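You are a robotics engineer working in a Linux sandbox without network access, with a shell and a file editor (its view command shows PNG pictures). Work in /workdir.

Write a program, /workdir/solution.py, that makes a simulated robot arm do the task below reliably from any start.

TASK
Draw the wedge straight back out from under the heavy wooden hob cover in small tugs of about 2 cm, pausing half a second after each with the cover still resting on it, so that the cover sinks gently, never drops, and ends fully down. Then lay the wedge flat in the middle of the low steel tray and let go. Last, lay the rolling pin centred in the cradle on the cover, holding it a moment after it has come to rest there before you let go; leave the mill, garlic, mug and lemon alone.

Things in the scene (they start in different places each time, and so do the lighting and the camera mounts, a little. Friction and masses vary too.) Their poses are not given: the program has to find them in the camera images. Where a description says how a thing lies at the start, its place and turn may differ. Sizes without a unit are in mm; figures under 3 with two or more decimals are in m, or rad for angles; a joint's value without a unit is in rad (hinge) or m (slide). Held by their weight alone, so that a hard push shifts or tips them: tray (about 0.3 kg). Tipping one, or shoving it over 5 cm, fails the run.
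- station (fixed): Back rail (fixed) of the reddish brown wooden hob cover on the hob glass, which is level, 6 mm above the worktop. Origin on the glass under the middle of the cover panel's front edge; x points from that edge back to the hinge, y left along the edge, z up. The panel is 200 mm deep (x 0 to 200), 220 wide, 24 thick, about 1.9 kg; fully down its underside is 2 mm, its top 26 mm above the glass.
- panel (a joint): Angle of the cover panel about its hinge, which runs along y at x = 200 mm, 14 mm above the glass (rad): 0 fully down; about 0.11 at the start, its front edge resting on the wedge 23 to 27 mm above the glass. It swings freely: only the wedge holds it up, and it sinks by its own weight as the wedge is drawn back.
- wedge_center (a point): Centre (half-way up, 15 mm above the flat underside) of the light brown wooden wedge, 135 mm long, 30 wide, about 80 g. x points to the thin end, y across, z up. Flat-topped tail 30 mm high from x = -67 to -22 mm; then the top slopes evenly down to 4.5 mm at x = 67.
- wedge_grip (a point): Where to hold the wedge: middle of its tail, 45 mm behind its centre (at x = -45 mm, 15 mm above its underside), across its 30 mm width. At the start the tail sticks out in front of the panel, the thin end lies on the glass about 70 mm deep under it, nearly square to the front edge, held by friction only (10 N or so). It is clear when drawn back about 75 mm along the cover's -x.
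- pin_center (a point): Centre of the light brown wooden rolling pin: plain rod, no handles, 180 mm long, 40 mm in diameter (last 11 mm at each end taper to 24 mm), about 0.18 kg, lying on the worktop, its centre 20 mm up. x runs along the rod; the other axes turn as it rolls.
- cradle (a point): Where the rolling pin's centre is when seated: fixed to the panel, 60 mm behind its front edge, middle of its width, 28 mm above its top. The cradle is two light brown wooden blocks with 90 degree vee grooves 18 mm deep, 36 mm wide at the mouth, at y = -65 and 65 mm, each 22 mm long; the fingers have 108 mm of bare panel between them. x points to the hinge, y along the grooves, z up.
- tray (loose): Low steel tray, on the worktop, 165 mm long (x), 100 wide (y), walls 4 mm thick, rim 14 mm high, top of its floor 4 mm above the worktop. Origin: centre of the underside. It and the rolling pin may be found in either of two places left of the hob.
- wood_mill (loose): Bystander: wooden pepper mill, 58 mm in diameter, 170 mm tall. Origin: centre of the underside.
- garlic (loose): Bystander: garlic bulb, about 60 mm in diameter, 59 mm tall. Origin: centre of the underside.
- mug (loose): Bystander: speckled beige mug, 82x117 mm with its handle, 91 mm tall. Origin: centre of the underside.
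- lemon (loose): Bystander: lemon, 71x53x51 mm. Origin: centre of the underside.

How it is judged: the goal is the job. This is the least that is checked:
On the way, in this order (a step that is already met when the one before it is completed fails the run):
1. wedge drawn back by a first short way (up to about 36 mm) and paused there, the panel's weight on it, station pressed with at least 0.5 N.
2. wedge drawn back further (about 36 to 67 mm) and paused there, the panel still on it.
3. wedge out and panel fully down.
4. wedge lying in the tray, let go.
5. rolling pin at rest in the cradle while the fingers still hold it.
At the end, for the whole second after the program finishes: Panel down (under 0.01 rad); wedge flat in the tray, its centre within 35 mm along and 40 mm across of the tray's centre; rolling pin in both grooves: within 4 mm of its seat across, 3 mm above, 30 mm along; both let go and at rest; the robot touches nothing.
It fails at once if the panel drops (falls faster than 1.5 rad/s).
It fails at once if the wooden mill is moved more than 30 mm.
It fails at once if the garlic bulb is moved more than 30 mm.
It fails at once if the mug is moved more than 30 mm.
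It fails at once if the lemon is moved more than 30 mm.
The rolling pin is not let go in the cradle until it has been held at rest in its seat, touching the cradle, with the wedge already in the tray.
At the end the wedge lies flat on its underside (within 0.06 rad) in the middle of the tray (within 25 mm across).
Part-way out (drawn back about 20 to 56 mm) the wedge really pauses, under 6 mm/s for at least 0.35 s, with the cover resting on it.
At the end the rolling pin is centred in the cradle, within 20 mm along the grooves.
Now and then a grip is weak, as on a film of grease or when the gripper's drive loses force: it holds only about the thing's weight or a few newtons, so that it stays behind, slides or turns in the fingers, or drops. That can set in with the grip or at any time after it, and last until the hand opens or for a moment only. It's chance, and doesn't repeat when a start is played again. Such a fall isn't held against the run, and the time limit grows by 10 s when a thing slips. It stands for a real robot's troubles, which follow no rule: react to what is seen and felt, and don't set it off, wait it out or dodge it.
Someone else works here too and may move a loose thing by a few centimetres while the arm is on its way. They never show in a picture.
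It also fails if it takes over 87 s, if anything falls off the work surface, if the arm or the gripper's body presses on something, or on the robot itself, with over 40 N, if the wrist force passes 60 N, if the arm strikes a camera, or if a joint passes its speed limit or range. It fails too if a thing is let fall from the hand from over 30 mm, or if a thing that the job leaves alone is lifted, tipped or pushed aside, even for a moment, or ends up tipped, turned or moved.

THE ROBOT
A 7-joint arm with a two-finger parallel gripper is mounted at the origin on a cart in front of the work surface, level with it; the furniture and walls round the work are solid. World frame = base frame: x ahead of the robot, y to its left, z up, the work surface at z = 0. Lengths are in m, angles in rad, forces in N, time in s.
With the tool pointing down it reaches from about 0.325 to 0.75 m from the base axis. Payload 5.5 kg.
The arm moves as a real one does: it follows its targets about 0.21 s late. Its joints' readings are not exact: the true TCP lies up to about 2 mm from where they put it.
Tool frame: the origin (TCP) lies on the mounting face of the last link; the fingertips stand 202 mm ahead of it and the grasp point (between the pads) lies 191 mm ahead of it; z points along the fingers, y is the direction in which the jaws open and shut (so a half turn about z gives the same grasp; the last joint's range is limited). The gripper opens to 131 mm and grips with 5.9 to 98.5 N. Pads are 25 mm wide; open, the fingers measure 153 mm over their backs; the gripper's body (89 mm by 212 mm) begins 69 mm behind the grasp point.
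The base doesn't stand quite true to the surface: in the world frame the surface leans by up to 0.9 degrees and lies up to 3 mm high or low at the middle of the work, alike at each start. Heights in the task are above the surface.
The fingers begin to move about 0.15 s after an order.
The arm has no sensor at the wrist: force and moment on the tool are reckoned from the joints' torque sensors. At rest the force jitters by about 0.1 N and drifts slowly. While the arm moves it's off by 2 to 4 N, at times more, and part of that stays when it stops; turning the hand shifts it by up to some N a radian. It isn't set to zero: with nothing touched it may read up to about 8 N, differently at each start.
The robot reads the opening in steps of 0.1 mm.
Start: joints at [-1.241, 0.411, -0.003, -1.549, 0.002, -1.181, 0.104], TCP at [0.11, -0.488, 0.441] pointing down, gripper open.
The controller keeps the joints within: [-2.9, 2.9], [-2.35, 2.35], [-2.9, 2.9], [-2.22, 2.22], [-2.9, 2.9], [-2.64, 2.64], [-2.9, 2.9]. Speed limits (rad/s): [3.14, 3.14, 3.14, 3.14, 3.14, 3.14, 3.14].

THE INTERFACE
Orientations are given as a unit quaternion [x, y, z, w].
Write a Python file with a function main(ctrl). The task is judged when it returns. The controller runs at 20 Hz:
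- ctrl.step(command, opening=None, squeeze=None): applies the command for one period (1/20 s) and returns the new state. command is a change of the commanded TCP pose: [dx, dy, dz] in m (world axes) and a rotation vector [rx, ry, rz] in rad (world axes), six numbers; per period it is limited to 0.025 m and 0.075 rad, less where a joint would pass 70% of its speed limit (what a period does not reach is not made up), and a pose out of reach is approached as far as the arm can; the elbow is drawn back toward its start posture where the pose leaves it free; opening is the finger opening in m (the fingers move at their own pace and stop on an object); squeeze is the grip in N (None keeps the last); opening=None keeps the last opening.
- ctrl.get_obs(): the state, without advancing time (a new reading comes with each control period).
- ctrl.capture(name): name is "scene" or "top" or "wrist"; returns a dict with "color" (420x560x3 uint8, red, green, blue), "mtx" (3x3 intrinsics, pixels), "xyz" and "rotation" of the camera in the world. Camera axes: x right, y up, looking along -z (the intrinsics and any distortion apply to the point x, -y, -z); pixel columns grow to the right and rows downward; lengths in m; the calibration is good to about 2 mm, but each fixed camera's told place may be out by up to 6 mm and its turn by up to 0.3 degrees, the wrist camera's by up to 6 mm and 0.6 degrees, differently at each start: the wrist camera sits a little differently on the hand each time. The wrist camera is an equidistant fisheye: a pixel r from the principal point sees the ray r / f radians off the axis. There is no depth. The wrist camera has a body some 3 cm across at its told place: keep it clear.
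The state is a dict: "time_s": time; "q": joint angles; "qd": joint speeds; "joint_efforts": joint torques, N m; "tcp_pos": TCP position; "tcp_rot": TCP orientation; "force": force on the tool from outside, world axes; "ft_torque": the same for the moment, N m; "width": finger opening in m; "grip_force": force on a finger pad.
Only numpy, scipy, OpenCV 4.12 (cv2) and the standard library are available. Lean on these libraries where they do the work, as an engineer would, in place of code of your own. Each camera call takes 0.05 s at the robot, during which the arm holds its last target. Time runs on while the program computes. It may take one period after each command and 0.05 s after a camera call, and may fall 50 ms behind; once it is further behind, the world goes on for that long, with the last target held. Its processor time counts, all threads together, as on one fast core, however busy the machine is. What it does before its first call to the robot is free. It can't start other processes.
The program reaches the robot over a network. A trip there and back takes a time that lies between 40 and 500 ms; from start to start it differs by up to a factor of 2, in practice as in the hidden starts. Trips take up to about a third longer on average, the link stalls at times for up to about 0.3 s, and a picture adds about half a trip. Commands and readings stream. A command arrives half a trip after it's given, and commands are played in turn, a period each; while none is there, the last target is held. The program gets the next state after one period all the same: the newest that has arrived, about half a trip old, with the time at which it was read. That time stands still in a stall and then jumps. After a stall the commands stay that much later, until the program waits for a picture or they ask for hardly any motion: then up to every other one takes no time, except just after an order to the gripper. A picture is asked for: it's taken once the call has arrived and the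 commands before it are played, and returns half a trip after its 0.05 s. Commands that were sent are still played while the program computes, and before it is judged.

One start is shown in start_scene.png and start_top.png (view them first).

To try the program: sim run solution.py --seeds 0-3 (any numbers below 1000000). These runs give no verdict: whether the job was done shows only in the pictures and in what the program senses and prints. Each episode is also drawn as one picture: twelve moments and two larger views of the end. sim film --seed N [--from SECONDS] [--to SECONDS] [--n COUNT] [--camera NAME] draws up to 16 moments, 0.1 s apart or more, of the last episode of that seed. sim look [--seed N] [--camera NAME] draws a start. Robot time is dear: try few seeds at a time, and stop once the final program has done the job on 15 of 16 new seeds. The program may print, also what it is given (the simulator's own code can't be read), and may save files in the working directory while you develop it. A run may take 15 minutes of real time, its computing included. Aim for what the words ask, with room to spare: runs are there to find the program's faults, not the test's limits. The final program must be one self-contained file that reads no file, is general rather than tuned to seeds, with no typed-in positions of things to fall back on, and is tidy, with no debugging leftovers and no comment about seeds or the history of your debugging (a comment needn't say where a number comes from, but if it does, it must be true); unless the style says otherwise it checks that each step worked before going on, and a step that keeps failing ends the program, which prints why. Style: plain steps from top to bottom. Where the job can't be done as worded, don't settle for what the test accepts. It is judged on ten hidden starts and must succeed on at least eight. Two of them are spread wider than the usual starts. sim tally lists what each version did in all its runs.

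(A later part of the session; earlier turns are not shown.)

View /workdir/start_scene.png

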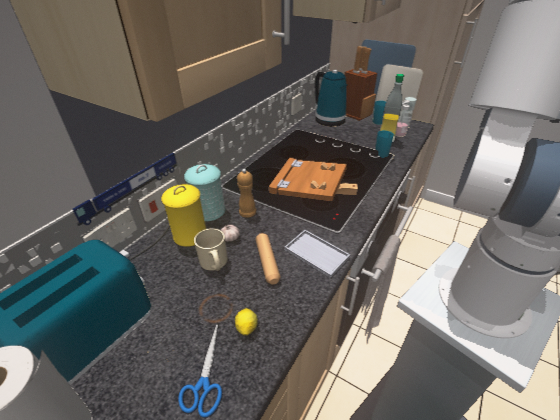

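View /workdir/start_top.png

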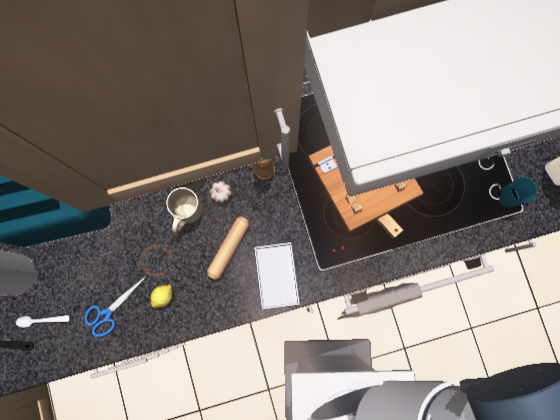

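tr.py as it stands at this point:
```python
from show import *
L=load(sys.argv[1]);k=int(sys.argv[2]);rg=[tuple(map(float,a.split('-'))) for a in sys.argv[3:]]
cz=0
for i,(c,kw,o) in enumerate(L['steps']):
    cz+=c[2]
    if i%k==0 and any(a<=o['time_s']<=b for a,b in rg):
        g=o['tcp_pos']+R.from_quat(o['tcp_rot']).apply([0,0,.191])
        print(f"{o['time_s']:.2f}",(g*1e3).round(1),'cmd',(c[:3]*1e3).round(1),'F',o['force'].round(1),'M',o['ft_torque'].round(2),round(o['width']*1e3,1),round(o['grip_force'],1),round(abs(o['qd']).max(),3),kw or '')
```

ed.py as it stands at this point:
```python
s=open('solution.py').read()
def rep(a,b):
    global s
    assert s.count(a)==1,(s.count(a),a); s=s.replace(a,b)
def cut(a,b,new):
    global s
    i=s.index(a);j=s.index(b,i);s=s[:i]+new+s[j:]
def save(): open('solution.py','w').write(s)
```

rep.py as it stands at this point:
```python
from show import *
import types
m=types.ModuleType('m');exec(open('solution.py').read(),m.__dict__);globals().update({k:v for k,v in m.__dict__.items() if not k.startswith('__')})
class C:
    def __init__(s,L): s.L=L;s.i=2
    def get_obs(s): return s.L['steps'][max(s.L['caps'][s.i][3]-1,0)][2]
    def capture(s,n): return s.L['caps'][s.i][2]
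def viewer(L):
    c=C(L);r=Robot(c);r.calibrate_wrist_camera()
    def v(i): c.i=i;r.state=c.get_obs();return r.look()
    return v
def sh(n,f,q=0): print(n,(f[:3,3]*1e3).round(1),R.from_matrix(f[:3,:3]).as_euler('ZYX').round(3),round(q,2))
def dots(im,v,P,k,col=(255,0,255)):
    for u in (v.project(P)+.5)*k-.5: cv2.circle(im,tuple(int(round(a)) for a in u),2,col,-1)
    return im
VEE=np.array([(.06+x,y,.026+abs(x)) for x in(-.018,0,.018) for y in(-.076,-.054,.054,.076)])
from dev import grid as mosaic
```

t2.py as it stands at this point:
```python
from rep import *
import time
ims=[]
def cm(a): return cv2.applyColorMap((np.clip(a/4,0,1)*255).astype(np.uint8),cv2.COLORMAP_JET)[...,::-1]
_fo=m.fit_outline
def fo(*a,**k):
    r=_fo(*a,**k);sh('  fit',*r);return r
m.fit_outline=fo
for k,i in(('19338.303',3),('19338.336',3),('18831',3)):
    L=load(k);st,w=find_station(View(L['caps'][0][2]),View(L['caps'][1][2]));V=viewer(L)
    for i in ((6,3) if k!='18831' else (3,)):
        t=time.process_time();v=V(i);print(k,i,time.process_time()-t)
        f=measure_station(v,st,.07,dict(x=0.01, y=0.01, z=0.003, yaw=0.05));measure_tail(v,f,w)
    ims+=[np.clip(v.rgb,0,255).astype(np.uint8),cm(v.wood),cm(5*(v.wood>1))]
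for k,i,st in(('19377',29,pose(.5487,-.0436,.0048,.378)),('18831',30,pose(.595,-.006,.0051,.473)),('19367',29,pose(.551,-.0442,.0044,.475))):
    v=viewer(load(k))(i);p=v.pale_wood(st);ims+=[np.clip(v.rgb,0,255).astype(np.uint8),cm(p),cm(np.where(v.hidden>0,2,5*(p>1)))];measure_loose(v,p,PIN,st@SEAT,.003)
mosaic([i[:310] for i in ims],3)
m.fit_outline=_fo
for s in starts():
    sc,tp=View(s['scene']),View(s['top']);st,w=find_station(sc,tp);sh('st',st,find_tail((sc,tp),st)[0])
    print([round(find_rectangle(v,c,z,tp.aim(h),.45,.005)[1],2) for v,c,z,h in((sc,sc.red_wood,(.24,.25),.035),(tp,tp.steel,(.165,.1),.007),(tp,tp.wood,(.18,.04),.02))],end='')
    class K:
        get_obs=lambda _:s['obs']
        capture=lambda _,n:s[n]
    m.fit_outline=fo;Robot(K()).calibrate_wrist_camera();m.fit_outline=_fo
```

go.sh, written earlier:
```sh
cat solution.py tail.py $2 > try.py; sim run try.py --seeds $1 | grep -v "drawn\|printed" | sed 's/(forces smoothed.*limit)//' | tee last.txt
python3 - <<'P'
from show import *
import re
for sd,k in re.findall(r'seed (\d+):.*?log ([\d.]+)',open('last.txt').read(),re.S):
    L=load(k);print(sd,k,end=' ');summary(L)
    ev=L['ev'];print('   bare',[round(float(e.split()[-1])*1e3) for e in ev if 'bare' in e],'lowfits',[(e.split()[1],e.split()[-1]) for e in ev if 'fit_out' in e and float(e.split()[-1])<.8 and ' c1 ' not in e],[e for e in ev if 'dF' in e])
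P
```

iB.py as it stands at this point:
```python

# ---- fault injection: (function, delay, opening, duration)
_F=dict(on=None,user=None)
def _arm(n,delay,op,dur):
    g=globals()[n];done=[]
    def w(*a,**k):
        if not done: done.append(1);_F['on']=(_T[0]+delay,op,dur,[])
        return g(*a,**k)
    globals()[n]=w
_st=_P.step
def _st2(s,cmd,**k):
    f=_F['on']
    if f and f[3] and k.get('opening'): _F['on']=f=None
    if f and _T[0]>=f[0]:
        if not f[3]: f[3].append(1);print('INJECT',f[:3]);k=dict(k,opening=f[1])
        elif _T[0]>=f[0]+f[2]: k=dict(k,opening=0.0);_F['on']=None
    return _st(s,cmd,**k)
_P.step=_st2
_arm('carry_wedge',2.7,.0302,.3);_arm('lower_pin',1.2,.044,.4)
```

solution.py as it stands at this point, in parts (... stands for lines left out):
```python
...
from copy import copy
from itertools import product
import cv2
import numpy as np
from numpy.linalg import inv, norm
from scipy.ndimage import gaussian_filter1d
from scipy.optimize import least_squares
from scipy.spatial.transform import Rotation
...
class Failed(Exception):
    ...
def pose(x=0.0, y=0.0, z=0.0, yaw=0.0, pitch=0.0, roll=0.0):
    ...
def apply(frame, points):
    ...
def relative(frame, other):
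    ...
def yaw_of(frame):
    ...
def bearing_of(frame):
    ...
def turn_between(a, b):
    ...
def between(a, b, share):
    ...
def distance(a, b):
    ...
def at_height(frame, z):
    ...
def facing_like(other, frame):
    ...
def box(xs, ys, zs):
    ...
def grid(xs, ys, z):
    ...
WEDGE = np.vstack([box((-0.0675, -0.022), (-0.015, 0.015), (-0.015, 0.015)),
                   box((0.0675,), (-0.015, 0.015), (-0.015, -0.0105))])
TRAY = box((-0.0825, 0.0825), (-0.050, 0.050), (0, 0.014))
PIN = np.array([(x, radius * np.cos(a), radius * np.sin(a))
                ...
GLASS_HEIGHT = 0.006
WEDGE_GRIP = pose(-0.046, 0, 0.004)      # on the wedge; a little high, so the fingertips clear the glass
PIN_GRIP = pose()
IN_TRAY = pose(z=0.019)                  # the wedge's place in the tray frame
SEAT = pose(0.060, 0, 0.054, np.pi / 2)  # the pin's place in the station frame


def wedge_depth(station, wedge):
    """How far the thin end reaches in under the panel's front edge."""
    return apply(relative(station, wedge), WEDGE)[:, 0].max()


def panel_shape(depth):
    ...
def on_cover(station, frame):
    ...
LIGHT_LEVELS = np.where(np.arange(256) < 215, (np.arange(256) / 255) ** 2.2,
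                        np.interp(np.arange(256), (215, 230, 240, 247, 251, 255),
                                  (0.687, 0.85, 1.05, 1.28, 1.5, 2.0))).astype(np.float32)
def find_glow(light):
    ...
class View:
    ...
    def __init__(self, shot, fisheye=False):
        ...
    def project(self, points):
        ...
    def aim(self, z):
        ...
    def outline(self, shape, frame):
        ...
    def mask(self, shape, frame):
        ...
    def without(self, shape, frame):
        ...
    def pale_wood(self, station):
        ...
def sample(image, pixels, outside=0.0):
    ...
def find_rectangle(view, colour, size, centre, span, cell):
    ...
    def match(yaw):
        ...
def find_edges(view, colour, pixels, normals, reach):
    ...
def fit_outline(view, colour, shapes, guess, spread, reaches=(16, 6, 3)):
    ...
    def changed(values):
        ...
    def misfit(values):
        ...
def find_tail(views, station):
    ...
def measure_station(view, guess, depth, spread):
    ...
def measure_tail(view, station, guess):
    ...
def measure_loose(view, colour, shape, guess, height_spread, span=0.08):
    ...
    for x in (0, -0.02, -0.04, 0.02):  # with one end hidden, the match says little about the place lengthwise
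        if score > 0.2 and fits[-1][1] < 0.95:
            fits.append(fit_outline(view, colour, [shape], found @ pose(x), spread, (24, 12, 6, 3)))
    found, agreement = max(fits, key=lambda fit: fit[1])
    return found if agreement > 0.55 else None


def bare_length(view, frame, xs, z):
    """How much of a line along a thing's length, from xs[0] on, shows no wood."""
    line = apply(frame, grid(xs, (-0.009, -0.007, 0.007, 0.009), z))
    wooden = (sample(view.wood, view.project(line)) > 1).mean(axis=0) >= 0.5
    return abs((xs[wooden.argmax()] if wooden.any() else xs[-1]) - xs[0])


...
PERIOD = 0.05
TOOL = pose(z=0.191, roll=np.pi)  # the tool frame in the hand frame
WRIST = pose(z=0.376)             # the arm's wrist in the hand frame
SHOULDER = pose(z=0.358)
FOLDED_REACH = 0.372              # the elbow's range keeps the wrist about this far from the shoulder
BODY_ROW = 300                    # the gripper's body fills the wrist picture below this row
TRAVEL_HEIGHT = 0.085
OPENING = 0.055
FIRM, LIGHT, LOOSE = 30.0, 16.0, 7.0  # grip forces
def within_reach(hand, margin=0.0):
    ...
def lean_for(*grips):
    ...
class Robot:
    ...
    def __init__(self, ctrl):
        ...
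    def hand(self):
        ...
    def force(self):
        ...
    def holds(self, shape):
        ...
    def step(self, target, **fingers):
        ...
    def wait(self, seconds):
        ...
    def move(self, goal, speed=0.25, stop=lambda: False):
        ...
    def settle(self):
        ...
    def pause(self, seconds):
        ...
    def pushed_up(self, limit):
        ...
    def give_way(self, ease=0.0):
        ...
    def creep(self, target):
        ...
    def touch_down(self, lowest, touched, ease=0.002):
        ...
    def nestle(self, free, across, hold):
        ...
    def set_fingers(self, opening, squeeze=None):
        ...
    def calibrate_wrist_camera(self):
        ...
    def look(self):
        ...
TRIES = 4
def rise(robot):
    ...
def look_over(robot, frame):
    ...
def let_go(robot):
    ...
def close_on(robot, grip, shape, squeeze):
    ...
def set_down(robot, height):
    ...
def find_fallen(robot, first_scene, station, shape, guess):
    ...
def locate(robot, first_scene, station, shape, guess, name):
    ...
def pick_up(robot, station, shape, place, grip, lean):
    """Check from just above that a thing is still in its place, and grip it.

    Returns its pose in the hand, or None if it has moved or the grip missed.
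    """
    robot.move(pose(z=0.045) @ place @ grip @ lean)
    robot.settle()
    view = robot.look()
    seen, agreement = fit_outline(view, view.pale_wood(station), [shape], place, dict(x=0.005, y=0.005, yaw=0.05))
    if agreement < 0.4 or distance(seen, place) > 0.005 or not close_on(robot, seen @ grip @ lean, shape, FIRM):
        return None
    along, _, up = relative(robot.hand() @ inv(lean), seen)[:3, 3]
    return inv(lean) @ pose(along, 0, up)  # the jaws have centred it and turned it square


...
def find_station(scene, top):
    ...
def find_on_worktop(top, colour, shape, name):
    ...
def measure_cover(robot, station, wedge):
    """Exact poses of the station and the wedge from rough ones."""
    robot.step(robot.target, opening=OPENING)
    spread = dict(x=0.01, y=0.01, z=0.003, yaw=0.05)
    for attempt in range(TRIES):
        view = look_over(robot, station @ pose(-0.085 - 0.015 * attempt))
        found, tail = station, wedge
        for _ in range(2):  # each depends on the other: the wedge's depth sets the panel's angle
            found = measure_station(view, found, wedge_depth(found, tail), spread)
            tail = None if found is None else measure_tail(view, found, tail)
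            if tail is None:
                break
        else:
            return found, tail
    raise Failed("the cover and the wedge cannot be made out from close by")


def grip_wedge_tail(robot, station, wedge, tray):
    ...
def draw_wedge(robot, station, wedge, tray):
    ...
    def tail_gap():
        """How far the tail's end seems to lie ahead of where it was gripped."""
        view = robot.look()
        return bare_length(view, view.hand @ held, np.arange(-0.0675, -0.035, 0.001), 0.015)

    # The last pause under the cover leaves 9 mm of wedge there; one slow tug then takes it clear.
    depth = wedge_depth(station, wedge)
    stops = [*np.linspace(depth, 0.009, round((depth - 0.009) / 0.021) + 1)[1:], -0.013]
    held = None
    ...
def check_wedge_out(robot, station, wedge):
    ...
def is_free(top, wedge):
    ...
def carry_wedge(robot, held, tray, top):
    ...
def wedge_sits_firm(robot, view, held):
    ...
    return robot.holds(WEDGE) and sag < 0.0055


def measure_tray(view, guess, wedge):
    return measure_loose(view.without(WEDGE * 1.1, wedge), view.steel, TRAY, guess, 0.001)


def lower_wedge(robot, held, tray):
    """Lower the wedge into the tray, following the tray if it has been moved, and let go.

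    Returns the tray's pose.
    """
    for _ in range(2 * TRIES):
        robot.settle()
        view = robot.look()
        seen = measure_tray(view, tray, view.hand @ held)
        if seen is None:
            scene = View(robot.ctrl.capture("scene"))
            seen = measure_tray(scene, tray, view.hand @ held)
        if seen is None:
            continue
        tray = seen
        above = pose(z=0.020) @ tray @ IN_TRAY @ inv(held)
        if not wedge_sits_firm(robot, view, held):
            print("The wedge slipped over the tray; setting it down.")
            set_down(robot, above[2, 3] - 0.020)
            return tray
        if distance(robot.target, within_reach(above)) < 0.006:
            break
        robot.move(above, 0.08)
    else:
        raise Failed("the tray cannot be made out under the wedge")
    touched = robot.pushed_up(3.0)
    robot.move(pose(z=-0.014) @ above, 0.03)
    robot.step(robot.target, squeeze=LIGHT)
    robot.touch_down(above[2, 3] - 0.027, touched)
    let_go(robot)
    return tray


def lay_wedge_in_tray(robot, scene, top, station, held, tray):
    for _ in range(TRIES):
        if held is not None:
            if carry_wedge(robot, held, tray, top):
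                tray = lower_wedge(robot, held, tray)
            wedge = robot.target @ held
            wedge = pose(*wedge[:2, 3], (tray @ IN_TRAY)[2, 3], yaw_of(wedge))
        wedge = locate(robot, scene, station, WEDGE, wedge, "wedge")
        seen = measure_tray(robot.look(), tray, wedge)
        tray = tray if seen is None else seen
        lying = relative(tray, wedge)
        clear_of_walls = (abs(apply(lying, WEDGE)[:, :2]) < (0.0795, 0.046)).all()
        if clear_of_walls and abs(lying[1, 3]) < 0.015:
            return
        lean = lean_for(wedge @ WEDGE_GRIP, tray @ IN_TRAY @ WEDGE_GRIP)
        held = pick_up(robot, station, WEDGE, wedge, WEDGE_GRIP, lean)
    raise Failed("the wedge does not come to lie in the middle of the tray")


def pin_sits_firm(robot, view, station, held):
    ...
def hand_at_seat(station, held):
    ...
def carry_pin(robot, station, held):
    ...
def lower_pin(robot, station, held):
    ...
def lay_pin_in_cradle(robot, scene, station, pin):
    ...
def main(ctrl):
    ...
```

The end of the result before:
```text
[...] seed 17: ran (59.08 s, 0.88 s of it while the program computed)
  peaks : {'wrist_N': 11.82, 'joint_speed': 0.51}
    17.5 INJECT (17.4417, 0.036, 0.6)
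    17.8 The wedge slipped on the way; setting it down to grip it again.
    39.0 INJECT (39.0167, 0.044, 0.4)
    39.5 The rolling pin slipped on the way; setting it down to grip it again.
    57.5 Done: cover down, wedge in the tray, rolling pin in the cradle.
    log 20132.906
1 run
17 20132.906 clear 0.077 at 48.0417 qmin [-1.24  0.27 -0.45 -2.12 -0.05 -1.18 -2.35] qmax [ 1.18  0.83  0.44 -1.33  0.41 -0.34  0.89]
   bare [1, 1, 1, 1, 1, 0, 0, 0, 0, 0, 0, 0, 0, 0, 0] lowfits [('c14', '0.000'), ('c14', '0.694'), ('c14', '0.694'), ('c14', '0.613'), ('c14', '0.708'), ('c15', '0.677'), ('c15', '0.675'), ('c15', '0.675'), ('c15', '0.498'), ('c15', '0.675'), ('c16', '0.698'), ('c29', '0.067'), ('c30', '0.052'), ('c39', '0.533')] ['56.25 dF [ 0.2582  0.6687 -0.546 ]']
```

```bash
cd /workdir; python3 show.py 19964 0 6; cp m.png m3.png; python3 show.py 20052 17 99 | grep -v find_rect | awk '$1<34 || $1>47'; cp m.png m2.png; python3 show.py 20132 16 99 | grep -v "find_rect\|fit_out"; python3 tr.py 20132 6 49-57
```

View /workdir/m2.png

View /workdir/m.png

View /workdir/m3.png

```text
0.00 c1 find_rectangle: [683.1, 33.4, 35.0] [0.454, 0.0, 0.0] | 0.732
0.00 c1 fit_outline: [576.3, -11.2, 6.0] [0.359, 0.0, 0.0] | 0.677
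0.00 c1 fit_outline: [585.0, -7.8, 6.0] [0.368, 0.0, 0.0] | 0.490
0.00 c1 find_rectangle: [420.8, 224.0, 7.0] [0.035, 0.0, 0.0] | 0.714
0.00 c1 find_rectangle: [464.6, 334.7, 20.0] [0.175, 0.0, 0.0] | 0.931
0.00 c2 fit_outline: [145.3, -564.8, 425.7] [-2.921, 0.001, -0.28] | 1.000
3.54 c3 fit_outline: [584.4, -11.4, 5.2] [0.368, 0.0, 0.0] | 0.941
3.54 c3 fit_outline: [603.8, -50.1, 20.2] [0.568, 0.0, 0.0] | 0.766
3.54 c3 fit_outline: [605.9, -54.4, 20.2] [0.482, 0.0, 0.0] | 0.574
3.54 c3 fit_outline: [584.3, -11.4, 4.6] [0.368, 0.0, 0.0] | 0.941
3.54 c3 fit_outline: [603.8, -50.2, 19.6] [0.568, 0.0, 0.0] | 0.777
3.54 c3 fit_outline: [603.8, -50.2, 19.6] [0.568, 0.0, 0.0] | 0.777
3.54 c3 measure_cover: [584.3, -11.4, 4.6] [0.368, 0.0, 0.0] | [603.8, -50.2, 19.6] [0.568, 0.0, 0.0]
4.88 c4 fit_outline: [603.0, -49.9, 19.6] [0.581, 0.0, 0.0] | 1.000
4.88 c4 fit_outline: [603.0, -49.9, 19.6] [0.581, 0.0, 0.0] | 1.000
clear 0.059 at 45.9333 qmin [-1.24  0.21 -0.38 -2.15 -0.05 -1.18 -2.1 ] qmax [ 1.13  0.84  0.47 -1.33  0.28 -0.34  0.73]
17.32 c12 bare_length: 0.000
18.10 c13 bare_length: 0.000
18.28 PRINT INJECT (18.2167, 0.0302, 0.3)
18.83 c14 bare_length: 0.017
18.83 PRINT The wedge slipped on the way; setting it down to grip it again.
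21.31 c15 fit_outline: [459.1, 57.1, 19.0] [0.186, 0.0, 0.0] | 0.000
21.31 c15 fit_outline: [455.6, 37.0, 14.8] [0.177, 0.0, 0.0] | 0.688
21.31 c15 fit_outline: [411.8, 29.2, 21.3] [0.16, 0.0, 0.0] | 0.475
21.31 c15 fit_outline: [398.6, 27.0, 23.7] [0.153, 0.0, 0.0] | 0.507
21.31 c15 fit_outline: [455.6, 37.0, 14.9] [0.177, 0.0, 0.0] | 0.688
21.31 c15 locate: [455.6, 37.0, 14.8] [0.177, 0.0, 0.0]
21.31 c16 fit_outline: [420.4, 213.5, -4.0] [-0.171, 0.0, 0.0] | 0.278
21.31 c16 fit_outline: [442.5, 208.7, -0.6] [-0.17, 0.0, 0.0] | 0.683
21.31 c16 fit_outline: [442.5, 208.7, -0.6] [-0.17, 0.0, 0.0] | 0.683
21.31 c16 fit_outline: [385.6, 219.6, -4.0] [-0.173, 0.0, 0.0] | 0.244
21.31 c16 fit_outline: [442.5, 208.7, -0.6] [-0.17, 0.0, 0.0] | 0.683
21.31 c16 measure_tray: [442.5, 208.7, -0.6] [-0.17, 0.0, 0.0]
22.76 c17 fit_outline: [454.6, 37.9, 14.8] [0.182, 0.0, 0.0] | 0.663
24.79 c17 close_on: True
24.79 c17 pick_up: [46.2, 0.0, -8.1] [0.0, 0.08, 0.0]
25.59 c18 bare_length: 0.002
26.27 c19 bare_length: 0.002
26.97 c20 bare_length: 0.004
27.66 c21 bare_length: 0.006
27.66 PRINT The wedge slipped on the way; setting it down to grip it again.
47.14 c28 fit_outline: [603.3, -60.5, 89.8] [1.999, -0.001, -0.155] | 0.917
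47.14 c28 pin_sits_firm: True
47.67 c29 fit_outline: [562.4, -80.8, 4.9] [0.431, 0.0, 0.0] | 1.000
48.37 PRINT INJECT (48.3417, 0.044, 0.4)
54.12 c30 RELEASE [615.4, -57.0, 68.4] [2.046, -0.255, -0.181]
54.61 dF [-1.9     1.1483  7.6343]
55.20 c31 lower_pin: False
55.65 c32 fit_outline: [615.9, -55.8, 61.9] [1.997, 0.0, 0.0] | 0.867
55.65 c32 fit_outline: [615.9, -55.8, 61.9] [1.997, 0.0, 0.0] | 0.886
55.65 c32 fit_outline: [615.9, -55.8, 61.9] [1.997, 0.0, 0.0] | 0.892
55.65 c32 fit_outline: [633.2, -93.7, 62.0] [1.999, 0.0, 0.0] | 0.647
55.65 c32 fit_outline: [615.9, -55.8, 61.9] [1.997, 0.0, 0.0] | 0.873
55.65 c32 locate: [615.9, -55.8, 61.9] [1.997, 0.0, 0.0]
56.97 c33 fit_outline: [616.3, -55.1, 61.9] [1.999, 0.0, 0.0] | 0.857
59.06 c33 close_on: True
59.06 c33 pick_up: [-0.2, 0.0, -0.3] [0.0, 0.26, 0.0]
59.41 c34 fit_outline: [609.7, -54.9, 65.2] [2.002, -0.005, 0.011] | 0.898
59.41 c34 pin_sits_firm: True
60.05 c35 fit_outline: [617.5, -50.4, 87.8] [2.006, -0.004, -0.114] | 0.917
60.05 c35 pin_sits_firm: True
60.58 c36 fit_outline: [562.5, -80.9, 4.9] [0.43, 0.0, 0.0] | 1.000
65.17 c37 RELEASE [616.2, -56.1, 62.2] [2.044, -0.257, -0.178]
65.66 dF [-1.718  -0.0568  6.931 ]
66.24 c38 lower_pin: True
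66.84 c39 fit_outline: [616.3, -56.3, 62.0] [1.998, 0.0, 0.0] | 0.888
66.84 c39 fit_outline: [616.4, -56.3, 62.0] [1.998, 0.0, 0.0] | 0.887
66.84 c39 fit_outline: [616.4, -56.3, 62.0] [1.998, 0.0, 0.0] | 0.888
66.84 c39 fit_outline: [616.4, -56.3, 62.0] [1.998, 0.0, 0.0] | 0.890
66.84 c39 fit_outline: [601.4, -23.3, 62.0] [1.997, 0.0, 0.0] | 0.516
66.84 c39 locate: [616.4, -56.3, 62.0] [1.998, 0.0, 0.0]
66.84 PRINT Done: cover down, wedge in the tray, rolling pin in the cradle.
clear 0.084 at 44.4583 qmin [-1.24  0.25 -0.41 -2.11 -0.06 -1.28 -2.27] qmax [ 1.15  0.91  0.41 -1.15  0.32 -0.28  0.94]
16.44 c11 bare_length: 0.000
17.23 c12 bare_length: 0.000
17.46 PRINT INJECT (17.4417, 0.036, 0.6)
17.76 c13 bare_length: 0.000
17.76 PRINT The wedge slipped on the way; setting it down to grip it again.
19.98 c14 locate: [472.4, -82.9, 27.0] [0.221, 0.0, 0.0]
19.98 c15 measure_tray: [489.9, 211.0, -0.0] [-0.206, 0.0, 0.0]
23.37 c16 close_on: True
23.37 c16 pick_up: [45.1, 0.0, -12.7] [0.0, 0.18, 0.0]
24.02 c17 bare_length: 0.000
24.76 c18 bare_length: 0.000
25.48 c19 bare_length: 0.000
26.21 c20 bare_length: 0.000
26.93 c21 bare_length: 0.000
27.79 c22 measure_tray: [488.5, 202.5, -0.5] [-0.209, 0.0, 0.0]
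27.79 c22 bare_length: 0.000
29.33 c23 measure_tray: [488.4, 202.2, -0.3] [-0.209, 0.0, 0.0]
29.33 c23 bare_length: 0.000
30.91 c23 lower_wedge: [488.4, 202.2, -0.3] [-0.209, 0.0, 0.0]
31.86 c24 locate: [483.9, 202.1, 17.3] [-0.224, 0.0, 0.0]
31.86 c25 measure_tray: [488.3, 202.7, -0.1] [-0.208, 0.0, 0.0]
33.33 c26 locate: [450.6, 342.5, 22.2] [0.149, 0.0, 0.0]
36.42 c27 close_on: True
36.42 c27 pick_up: [1.9, 0.0, 0.2] [0.0, 0.26, 0.0]
37.12 c28 pin_sits_firm: True
39.03 PRINT INJECT (39.0167, 0.044, 0.4)
39.49 c29 pin_sits_firm: False
39.49 PRINT The rolling pin slipped on the way; setting it down to grip it again.
43.72 c31 locate: [471.4, 67.3, 25.6] [1.155, 0.0, 0.0]
46.80 c32 close_on: True
46.80 c32 pick_up: [0.0, 0.0, -0.3] [0.0, 0.26, 0.0]
47.44 c33 pin_sits_firm: True
49.28 c34 pin_sits_firm: True
50.56 c35 pin_sits_firm: True
55.78 c37 RELEASE [601.6, -102.6, 59.5] [2.047, -0.256, -0.178]
56.25 dF [ 0.2582  0.6687 -0.546 ]
56.82 c38 lower_pin: True
57.47 c39 locate: [601.8, -102.1, 58.1] [1.999, 0.0, 0.0]
57.47 PRINT Done: cover down, wedge in the tray, rolling pin in the cradle.
clear 0.077 at 48.0417 qmin [-1.24  0.27 -0.45 -2.12 -0.05 -1.18 -2.35] qmax [ 1.18  0.83  0.44 -1.33  0.41 -0.34  0.89]
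49.09 [ 469.9 -117.7   92.9] cmd [ 0.9 -5.1  0. ] F [ 5.2 -1.6 -3.2] M [-0.19  1.1   0.06] 39.6 30.0 0.702 
49.51 [ 469.  -161.8   92. ] cmd [ 1.4  0.7 -0. ] F [ 5.7 -2.8 -3.1] M [-0.01  1.07 -0.35] 39.6 30.0 0.112 
49.81 [ 476.4 -162.    90.8] cmd [ 6.   2.8 -0.1] F [ 4.6 -2.8 -3.5] M [-0.17  1.19 -0.24] 39.6 30.0 0.124 
50.11 [ 514.8 -141.5   90.3] cmd [ 6.8  3.1 -0.2] F [ 5.6 -1.8 -3.7] M [-0.07  1.26 -0.25] 39.6 30.0 0.248 
50.41 [ 565.6 -117.8   89.9] cmd [ 3.3  1.5 -0.2] F [ 5.5 -1.9 -4.2] M [-0.03  1.39 -0.23] 39.6 30.0 0.241 
50.83 [ 599.1 -102.5   90.1] cmd [0. 0. 0.] F [ 5.4 -3.2 -3.7] M [ 0.21  1.41 -0.43] 39.6 30.0 0.027 
51.12 [ 601.5 -100.3   90.5] cmd [0. 0. 0.] F [ 5.2 -3.  -3.8] M [ 0.17  1.48 -0.39] 39.6 30.0 0.012 
51.42 [ 601.7 -101.    90.4] cmd [0. 0. 0.] F [ 5.  -2.6 -4.1] M [ 0.01  1.51 -0.26] 39.6 30.0 0.029 
51.83 [ 601.4 -101.7   90.3] cmd [ 0.  -0.1 -2.8] F [ 5.1 -1.9 -4.3] M [-0.05  1.6  -0.17] 39.6 30.0 0.008 
52.13 [ 602.5 -102.4   81.1] cmd [ 0.  -0.  -0.6] F [ 5.1 -2.7 -4. ] M [ 0.09  1.46 -0.33] 39.6 30.0 0.107 
52.43 [ 601.5 -102.4   70. ] cmd [0. 0. 0.] F [ 5.5 -2.  -4.7] M [-0.06  1.65 -0.18] 39.7 16.0 0.017 
52.73 [ 601.3 -102.3   69.3] cmd [ 0.   0.  -0.2] F [ 5.4 -2.1 -4.3] M [-0.02  1.62 -0.2 ] 39.7 16.0 0.009 
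53.03 [ 600.9 -102.2   67.6] cmd [ 0.   0.  -0.2] F [ 5.9 -2.3 -4.4] M [ 0.03  1.71 -0.24] 39.7 16.0 0.01 
53.33 [ 600.7 -102.1   65.9] cmd [ 0.   0.  -0.2] F [ 5.8 -2.3 -4.2] M [ 0.05  1.66 -0.25] 39.7 16.0 0.008 
53.63 [ 600.6 -102.1   64.4] cmd [ 0.   0.  -0.2] F [ 5.6 -2.3 -3.9] M [-0.    1.6  -0.22] 39.7 16.0 0.008 
53.93 [ 600.5 -102.    62.8] cmd [ 0.   0.  -0.2] F [ 6.  -1.8 -3.9] M [-0.07  1.62 -0.17] 39.7 16.0 0.009 
54.23 [ 600.4 -102.    61.3] cmd [ 0.   0.  -0.2] F [ 5.7 -1.7 -3.4] M [-0.09  1.5  -0.16] 39.7 16.0 0.009 
54.52 [ 600.8 -101.9   60. ] cmd [ 0.   0.  -0.2] F [ 6.1 -1.6 -2.9] M [ 0.04  1.46 -0.17] 39.7 16.0 0.009 
54.83 [ 601.3 -102.    59.4] cmd [-0.1 -0.   0.1] F [ 5.  -0.7  5.3] M [ 0.75  1.67 -0.11] 39.7 16.0 0.004 
55.13 [ 601.3 -102.    59.4] cmd [ 0.  0. -0.] F [ 4.7 -0.7  3.2] M [ 0.6   1.8  -0.04] 39.7 16.0 0.004 
55.43 [ 601.3 -102.    59.4] cmd [-0. -0. -0.] F [ 4.9 -0.   1.8] M [ 0.67  1.74 -0.09] 39.7 16.0 0.003 
55.73 [ 601.5 -102.5   59.5] cmd [ 0.  0. -0.] F [ 5.7 -0.7 -0.8] M [ 0.32  1.55 -0.16] 39.7 16.0 0.004 
56.15 [ 601.2 -102.5   59.6] cmd [0. 0. 0.] F [ 5.3 -2.  -1.7] M [ 0.08  1.57 -0.17] 46.2 0.0 0.007 
56.56 [ 601.  -102.1   59.2] cmd [0.  0.  7.3] F [ 6.1 -2.2 -1.8] M [ 0.11  1.57 -0.21] 55.0 0.0 0.035 
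56.87 [ 600.7 -102.6   85.7] cmd [-0.   0.   1.2] F [ 5.  -2.2 -1.4] M [ 0.15  1.41 -0.25] 55.0 0.0 0.216
```

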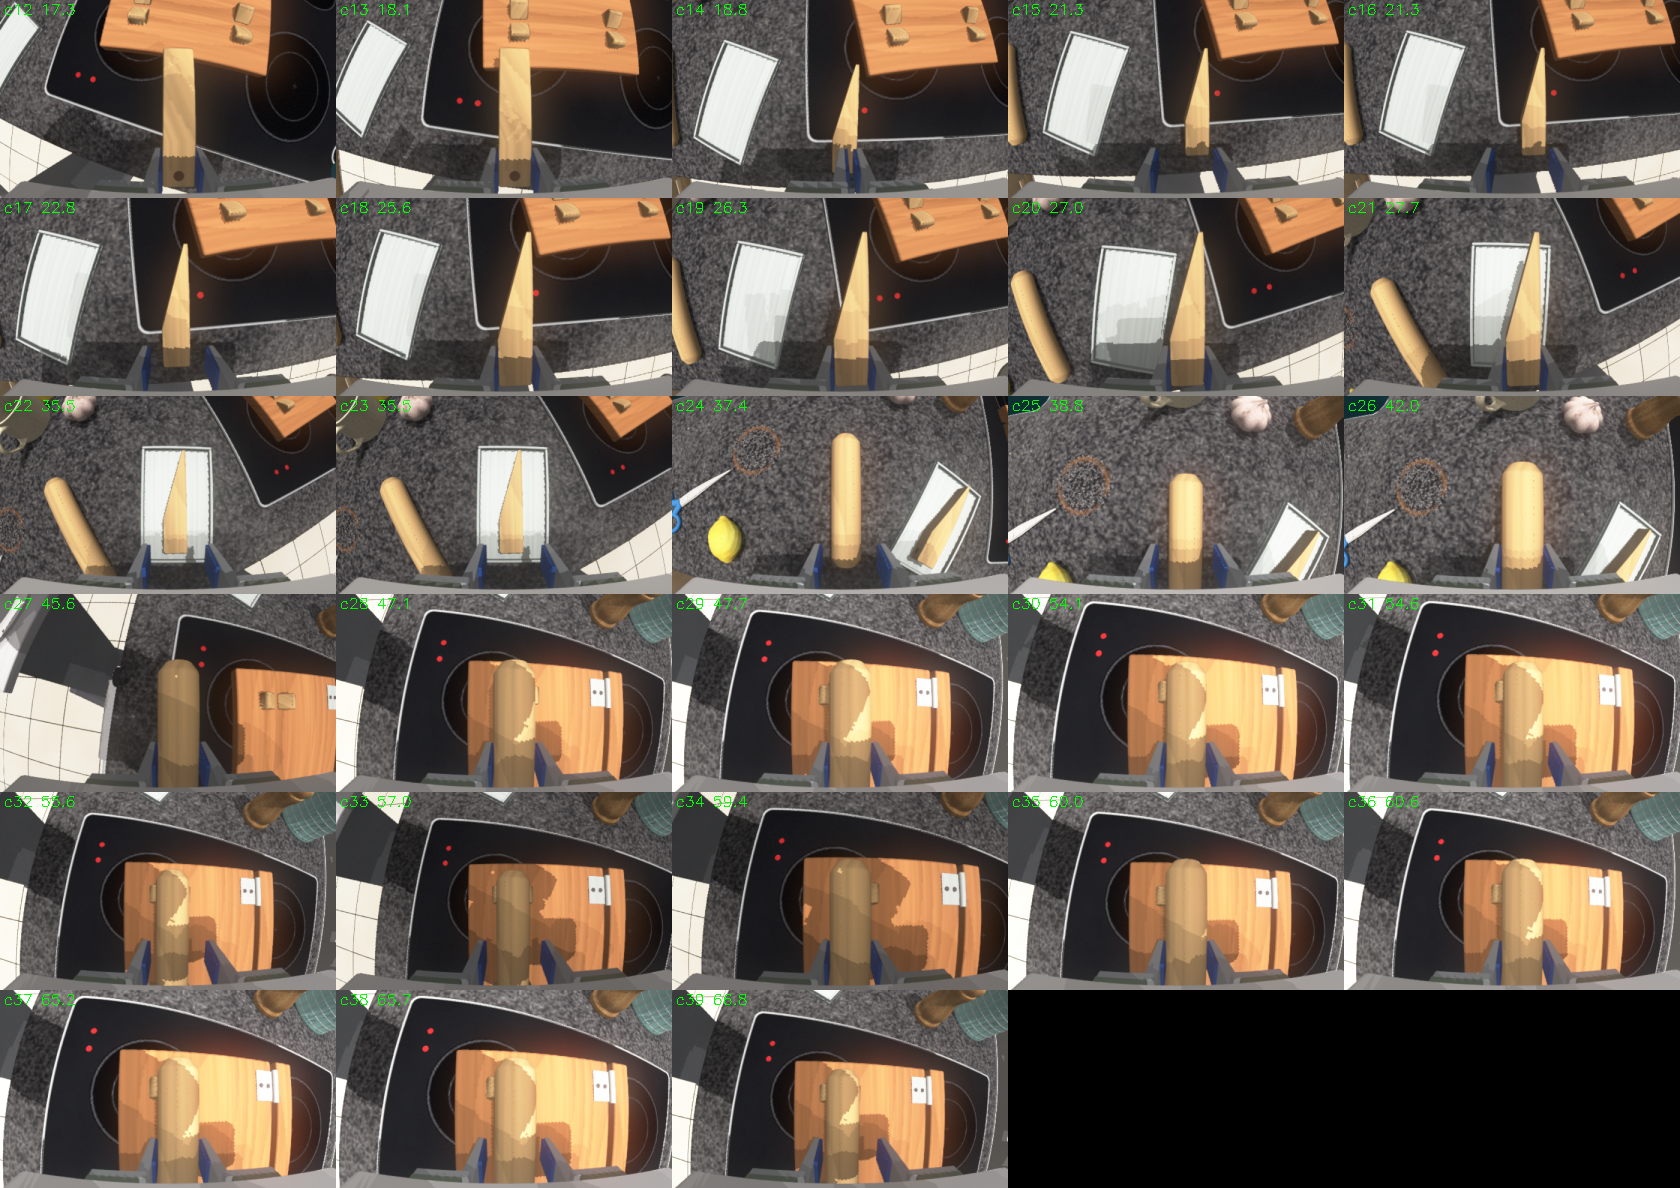

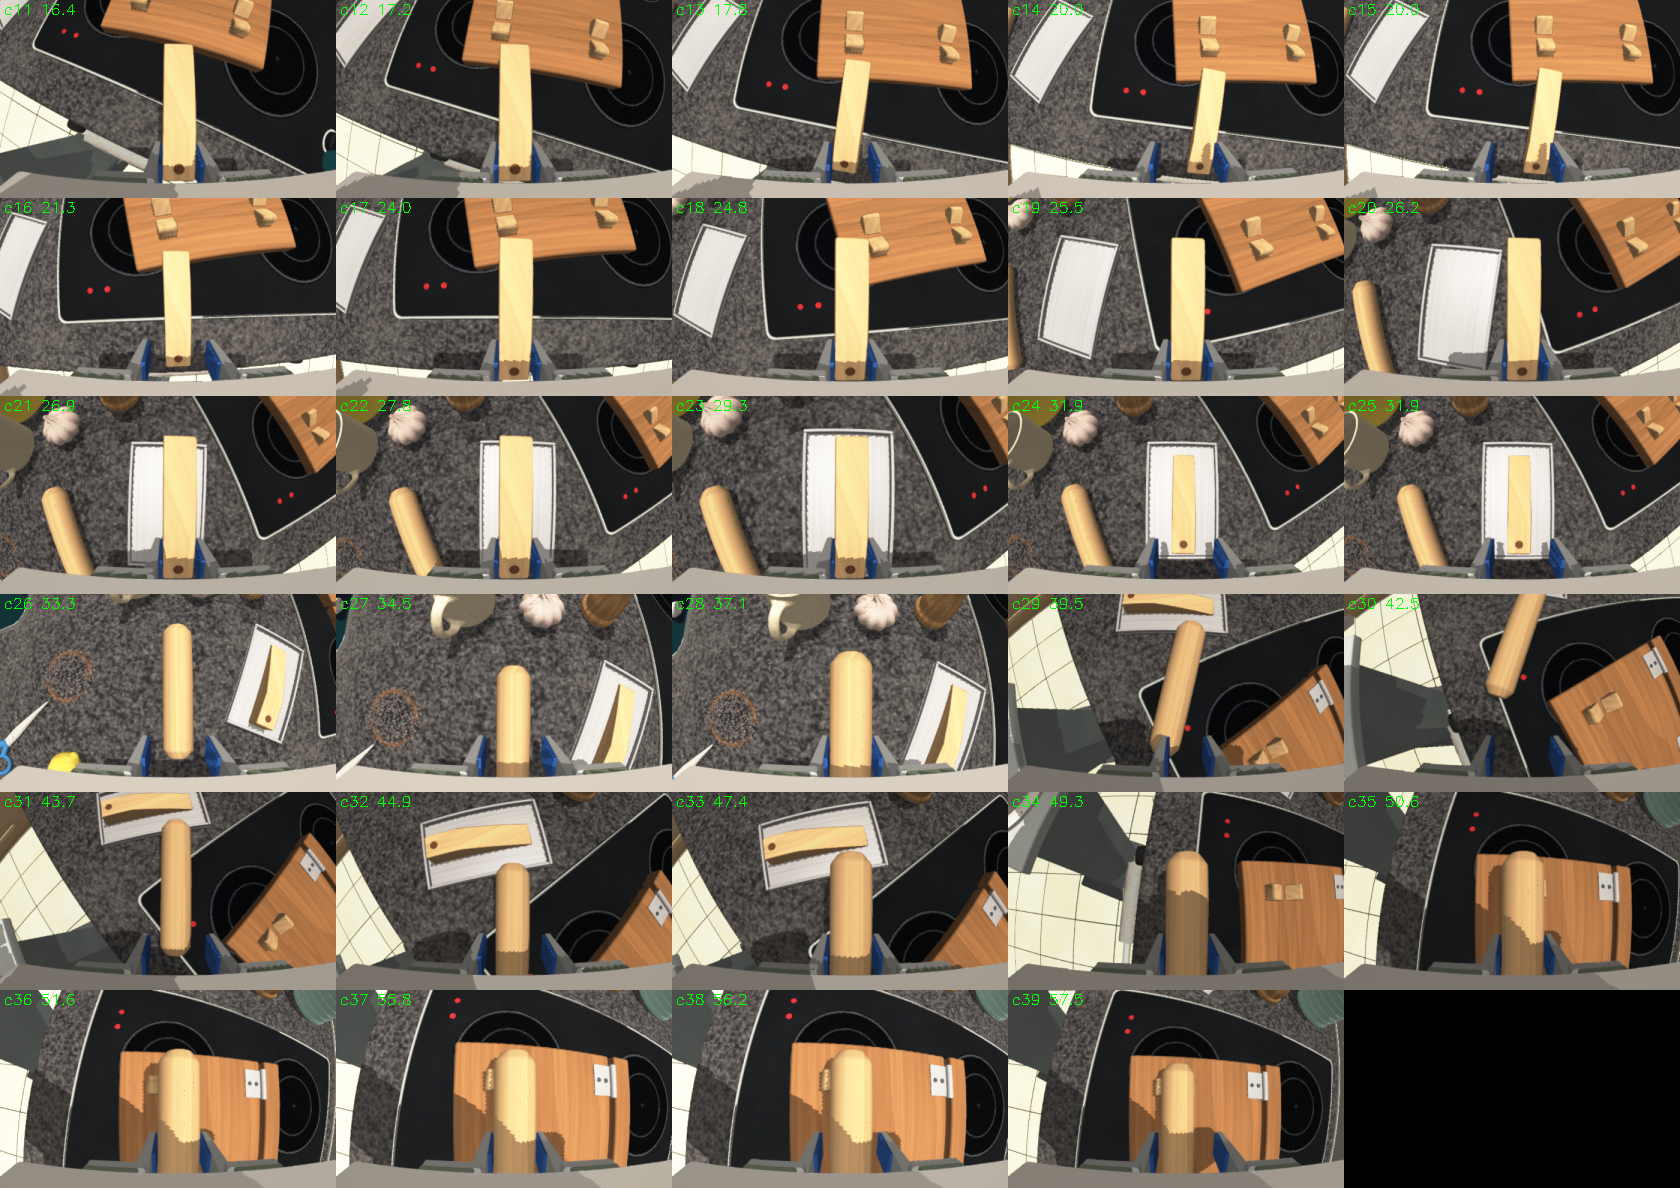

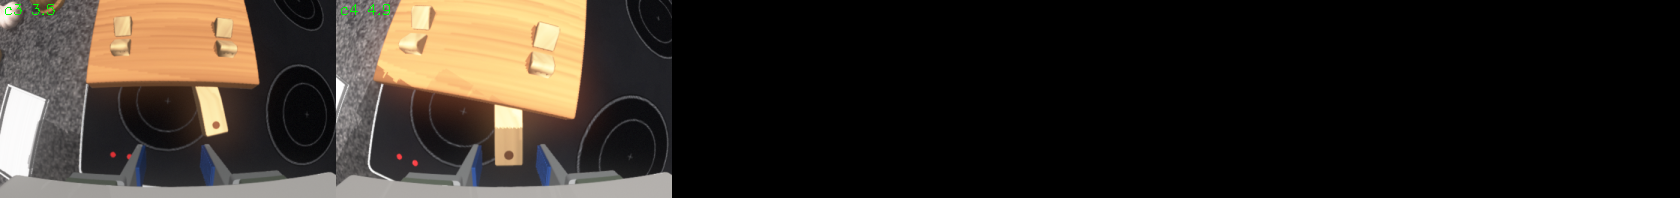

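```bash
cd /workdir; python3 - <<'E'
from ed import *
rep('''def wedge_depth(''','''def rolled_wedge(side):
    """The wedge's shape when it lies on its underside (0) or on one of its sides (1, -1)."""
    return apply(pose(roll=side * np.pi / 2), WEDGE)


def wedge_depth(''')
rep('''def bare_length(''','''def measure_roll(view, station, guess):
    """Pose of the loose wedge and the side it lies on, as in rolled_wedge()."""
    colour, spread = view.pale_wood(station), dict(x=0.005, y=0.005, z=0.002, yaw=0.1)
    fits = {side: fit_outline(view, colour, [rolled_wedge(side)], guess, spread, (24, 12, 6, 3)) for side in (0, 1, -1)}
    side = max(fits, key=lambda side: fits[side][1] - 0.1 * abs(side))
    return fits[side][0] if side else guess, side


def bare_length(''')
rep('''def lay_wedge_in_tray(''','''def right_wedge(robot, station, wedge, side):
    """Tip a wedge that has fallen on its side back onto its underside, in front of the cover.

    Returns its rough pose afterwards.
    """
    print("The wedge lies on its side; tipping it back.")
    held = pick_up(robot, station, rolled_wedge(side), wedge, WEDGE_GRIP @ pose(z=0.004), pose())
    if held is None:
        return wedge
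    place = station @ pose(-0.09, 0, 0.034, -0.2)  # as low as the gripper's body allows when it is tilted
    tilted = place @ pose(roll=-0.85 * side) @ inv(held)
    rise(robot)
    robot.move(at_height(place @ inv(held), TRAVEL_HEIGHT))
    robot.move(at_height(tilted, TRAVEL_HEIGHT))
    robot.settle()
    if not robot.move(tilted, 0.025, robot.pushed_up(6.0)):
        robot.give_way(0.002)
    robot.wait(0.3)
    robot.set_fingers(OPENING)
    robot.move(robot.target @ pose(z=0.07), 0.1)
    return at_height(place, 0.018)


def lay_wedge_in_tray(''')
rep('''        seen = measure_tray(robot.look(), tray, wedge)
        tray = tray if seen is None else seen
''','''        view = robot.look()
        wedge, side = measure_roll(view, station, wedge)
        if side:
            wedge, held = right_wedge(robot, station, wedge, side), None
            continue
        seen = measure_tray(view, tray, wedge)
        tray = tray if seen is None else seen
''')
rep('''held, tray):
    for _ in range(TRIES):
        if held is not None:''','''held, tray):
    for _ in range(TRIES + 2):
        if held is not None:''')
rep("station @ pose(-0.085 - 0.015 * attempt))","between(station, wedge, 0.6) @ pose(-0.085 - 0.015 * attempt))")
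save()
E
(cat inj.py; echo "_arm('carry_wedge',2.7,.0302,.3)") > iB.py; bash go.sh 16 iB.py; python3 show.py '' 18 50 >/dev/null
cat > t2.py <<'E'
from rep import *
L=load('19964');v=View(L['caps'][1][2]);u=v.project([[.42,.224,0]])[0].astype(int)
print(L['caps'][1][2]['color'][u[1],u[0]-22:u[0]+22:4].tolist(),v.wood[u[1],u[0]-22:u[0]+22:4])
E
python3 t2.py
```

View /workdir/m.png

```text
seed 16: stopped at 87.00 s: out of time (87.0 s, 1.1 s of it while the program computed)
  peaks : {'wrist_N': 16.11, 'joint_speed': 0.37}; upsets: ['tray was moved 20 mm at 18.1 s']
    18.3 INJECT (18.2083, 0.0302, 0.3)
    18.8 The wedge slipped on the way; setting it down to grip it again.
    21.3 The wedge lies on its side; tipping it back.
    33.5 The wedge lies on its side; tipping it back.
    45.7 The wedge lies on its side; tipping it back.
    58.0 The wedge lies on its side; tipping it back.
    69.8 The wedge lies on its side; tipping it back.
    81.3 The wedge lies on its side; tipping it back.
    log 20355.336
1 run
16 20355.336 clear 0.096 at 25.8917 qmin [-1.24  0.28 -0.33 -2.09 -0.03 -1.64 -1.25] qmax [ 0.51  1.04  0.44 -1.14  0.32 -0.43  0.1 ]
   bare [0, 0, 0, 1, 1, 0, 0, 0, 16] lowfits [('c15', '0.000'), ('c15', '0.688'), ('c15', '0.465'), ('c15', '0.481'), ('c15', '0.688'), ('c16', '0.688'), ('c16', '0.561'), ('c18', '0.390'), ('c18', '0.645'), ('c18', '0.515'), ('c18', '0.532'), ('c18', '0.645'), ('c19', '0.645'), ('c19', '0.701'), ('c21', '0.378'), ('c21', '0.651'), ('c21', '0.494'), ('c21', '0.517'), ('c21', '0.651'), ('c22', '0.645'), ('c22', '0.694'), ('c24', '0.267'), ('c24', '0.651'), ('c24', '0.544'), ('c24', '0.556'), ('c24', '0.651'), ('c25', '0.645'), ('c25', '0.688'), ('c27', '0.645'), ('c27', '0.651'), ('c27', '0.538'), ('c27', '0.559'), ('c27', '0.651'), ('c28', '0.651'), ('c28', '0.682'), ('c30', '0.384'), ('c30', '0.651'), ('c30', '0.553'), ('c30', '0.563'), ('c30', '0.651'), ('c31', '0.651'), ('c31', '0.697')] []
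[[98, 91, 91], [244, 243, 244], [248, 247, 249], [249, 248, 249], [248, 247, 249], [249, 248, 249], [249, 248, 249], [249, 248, 249], [248, 248, 249], [248, 248, 249], [194, 190, 191]] [ 0.0318 -0.0494 -0.1494 -0.0362 -0.1408 -0.0273 -0.0232 -0.0194 -0.1264 -0.1237  0.058 ]
```

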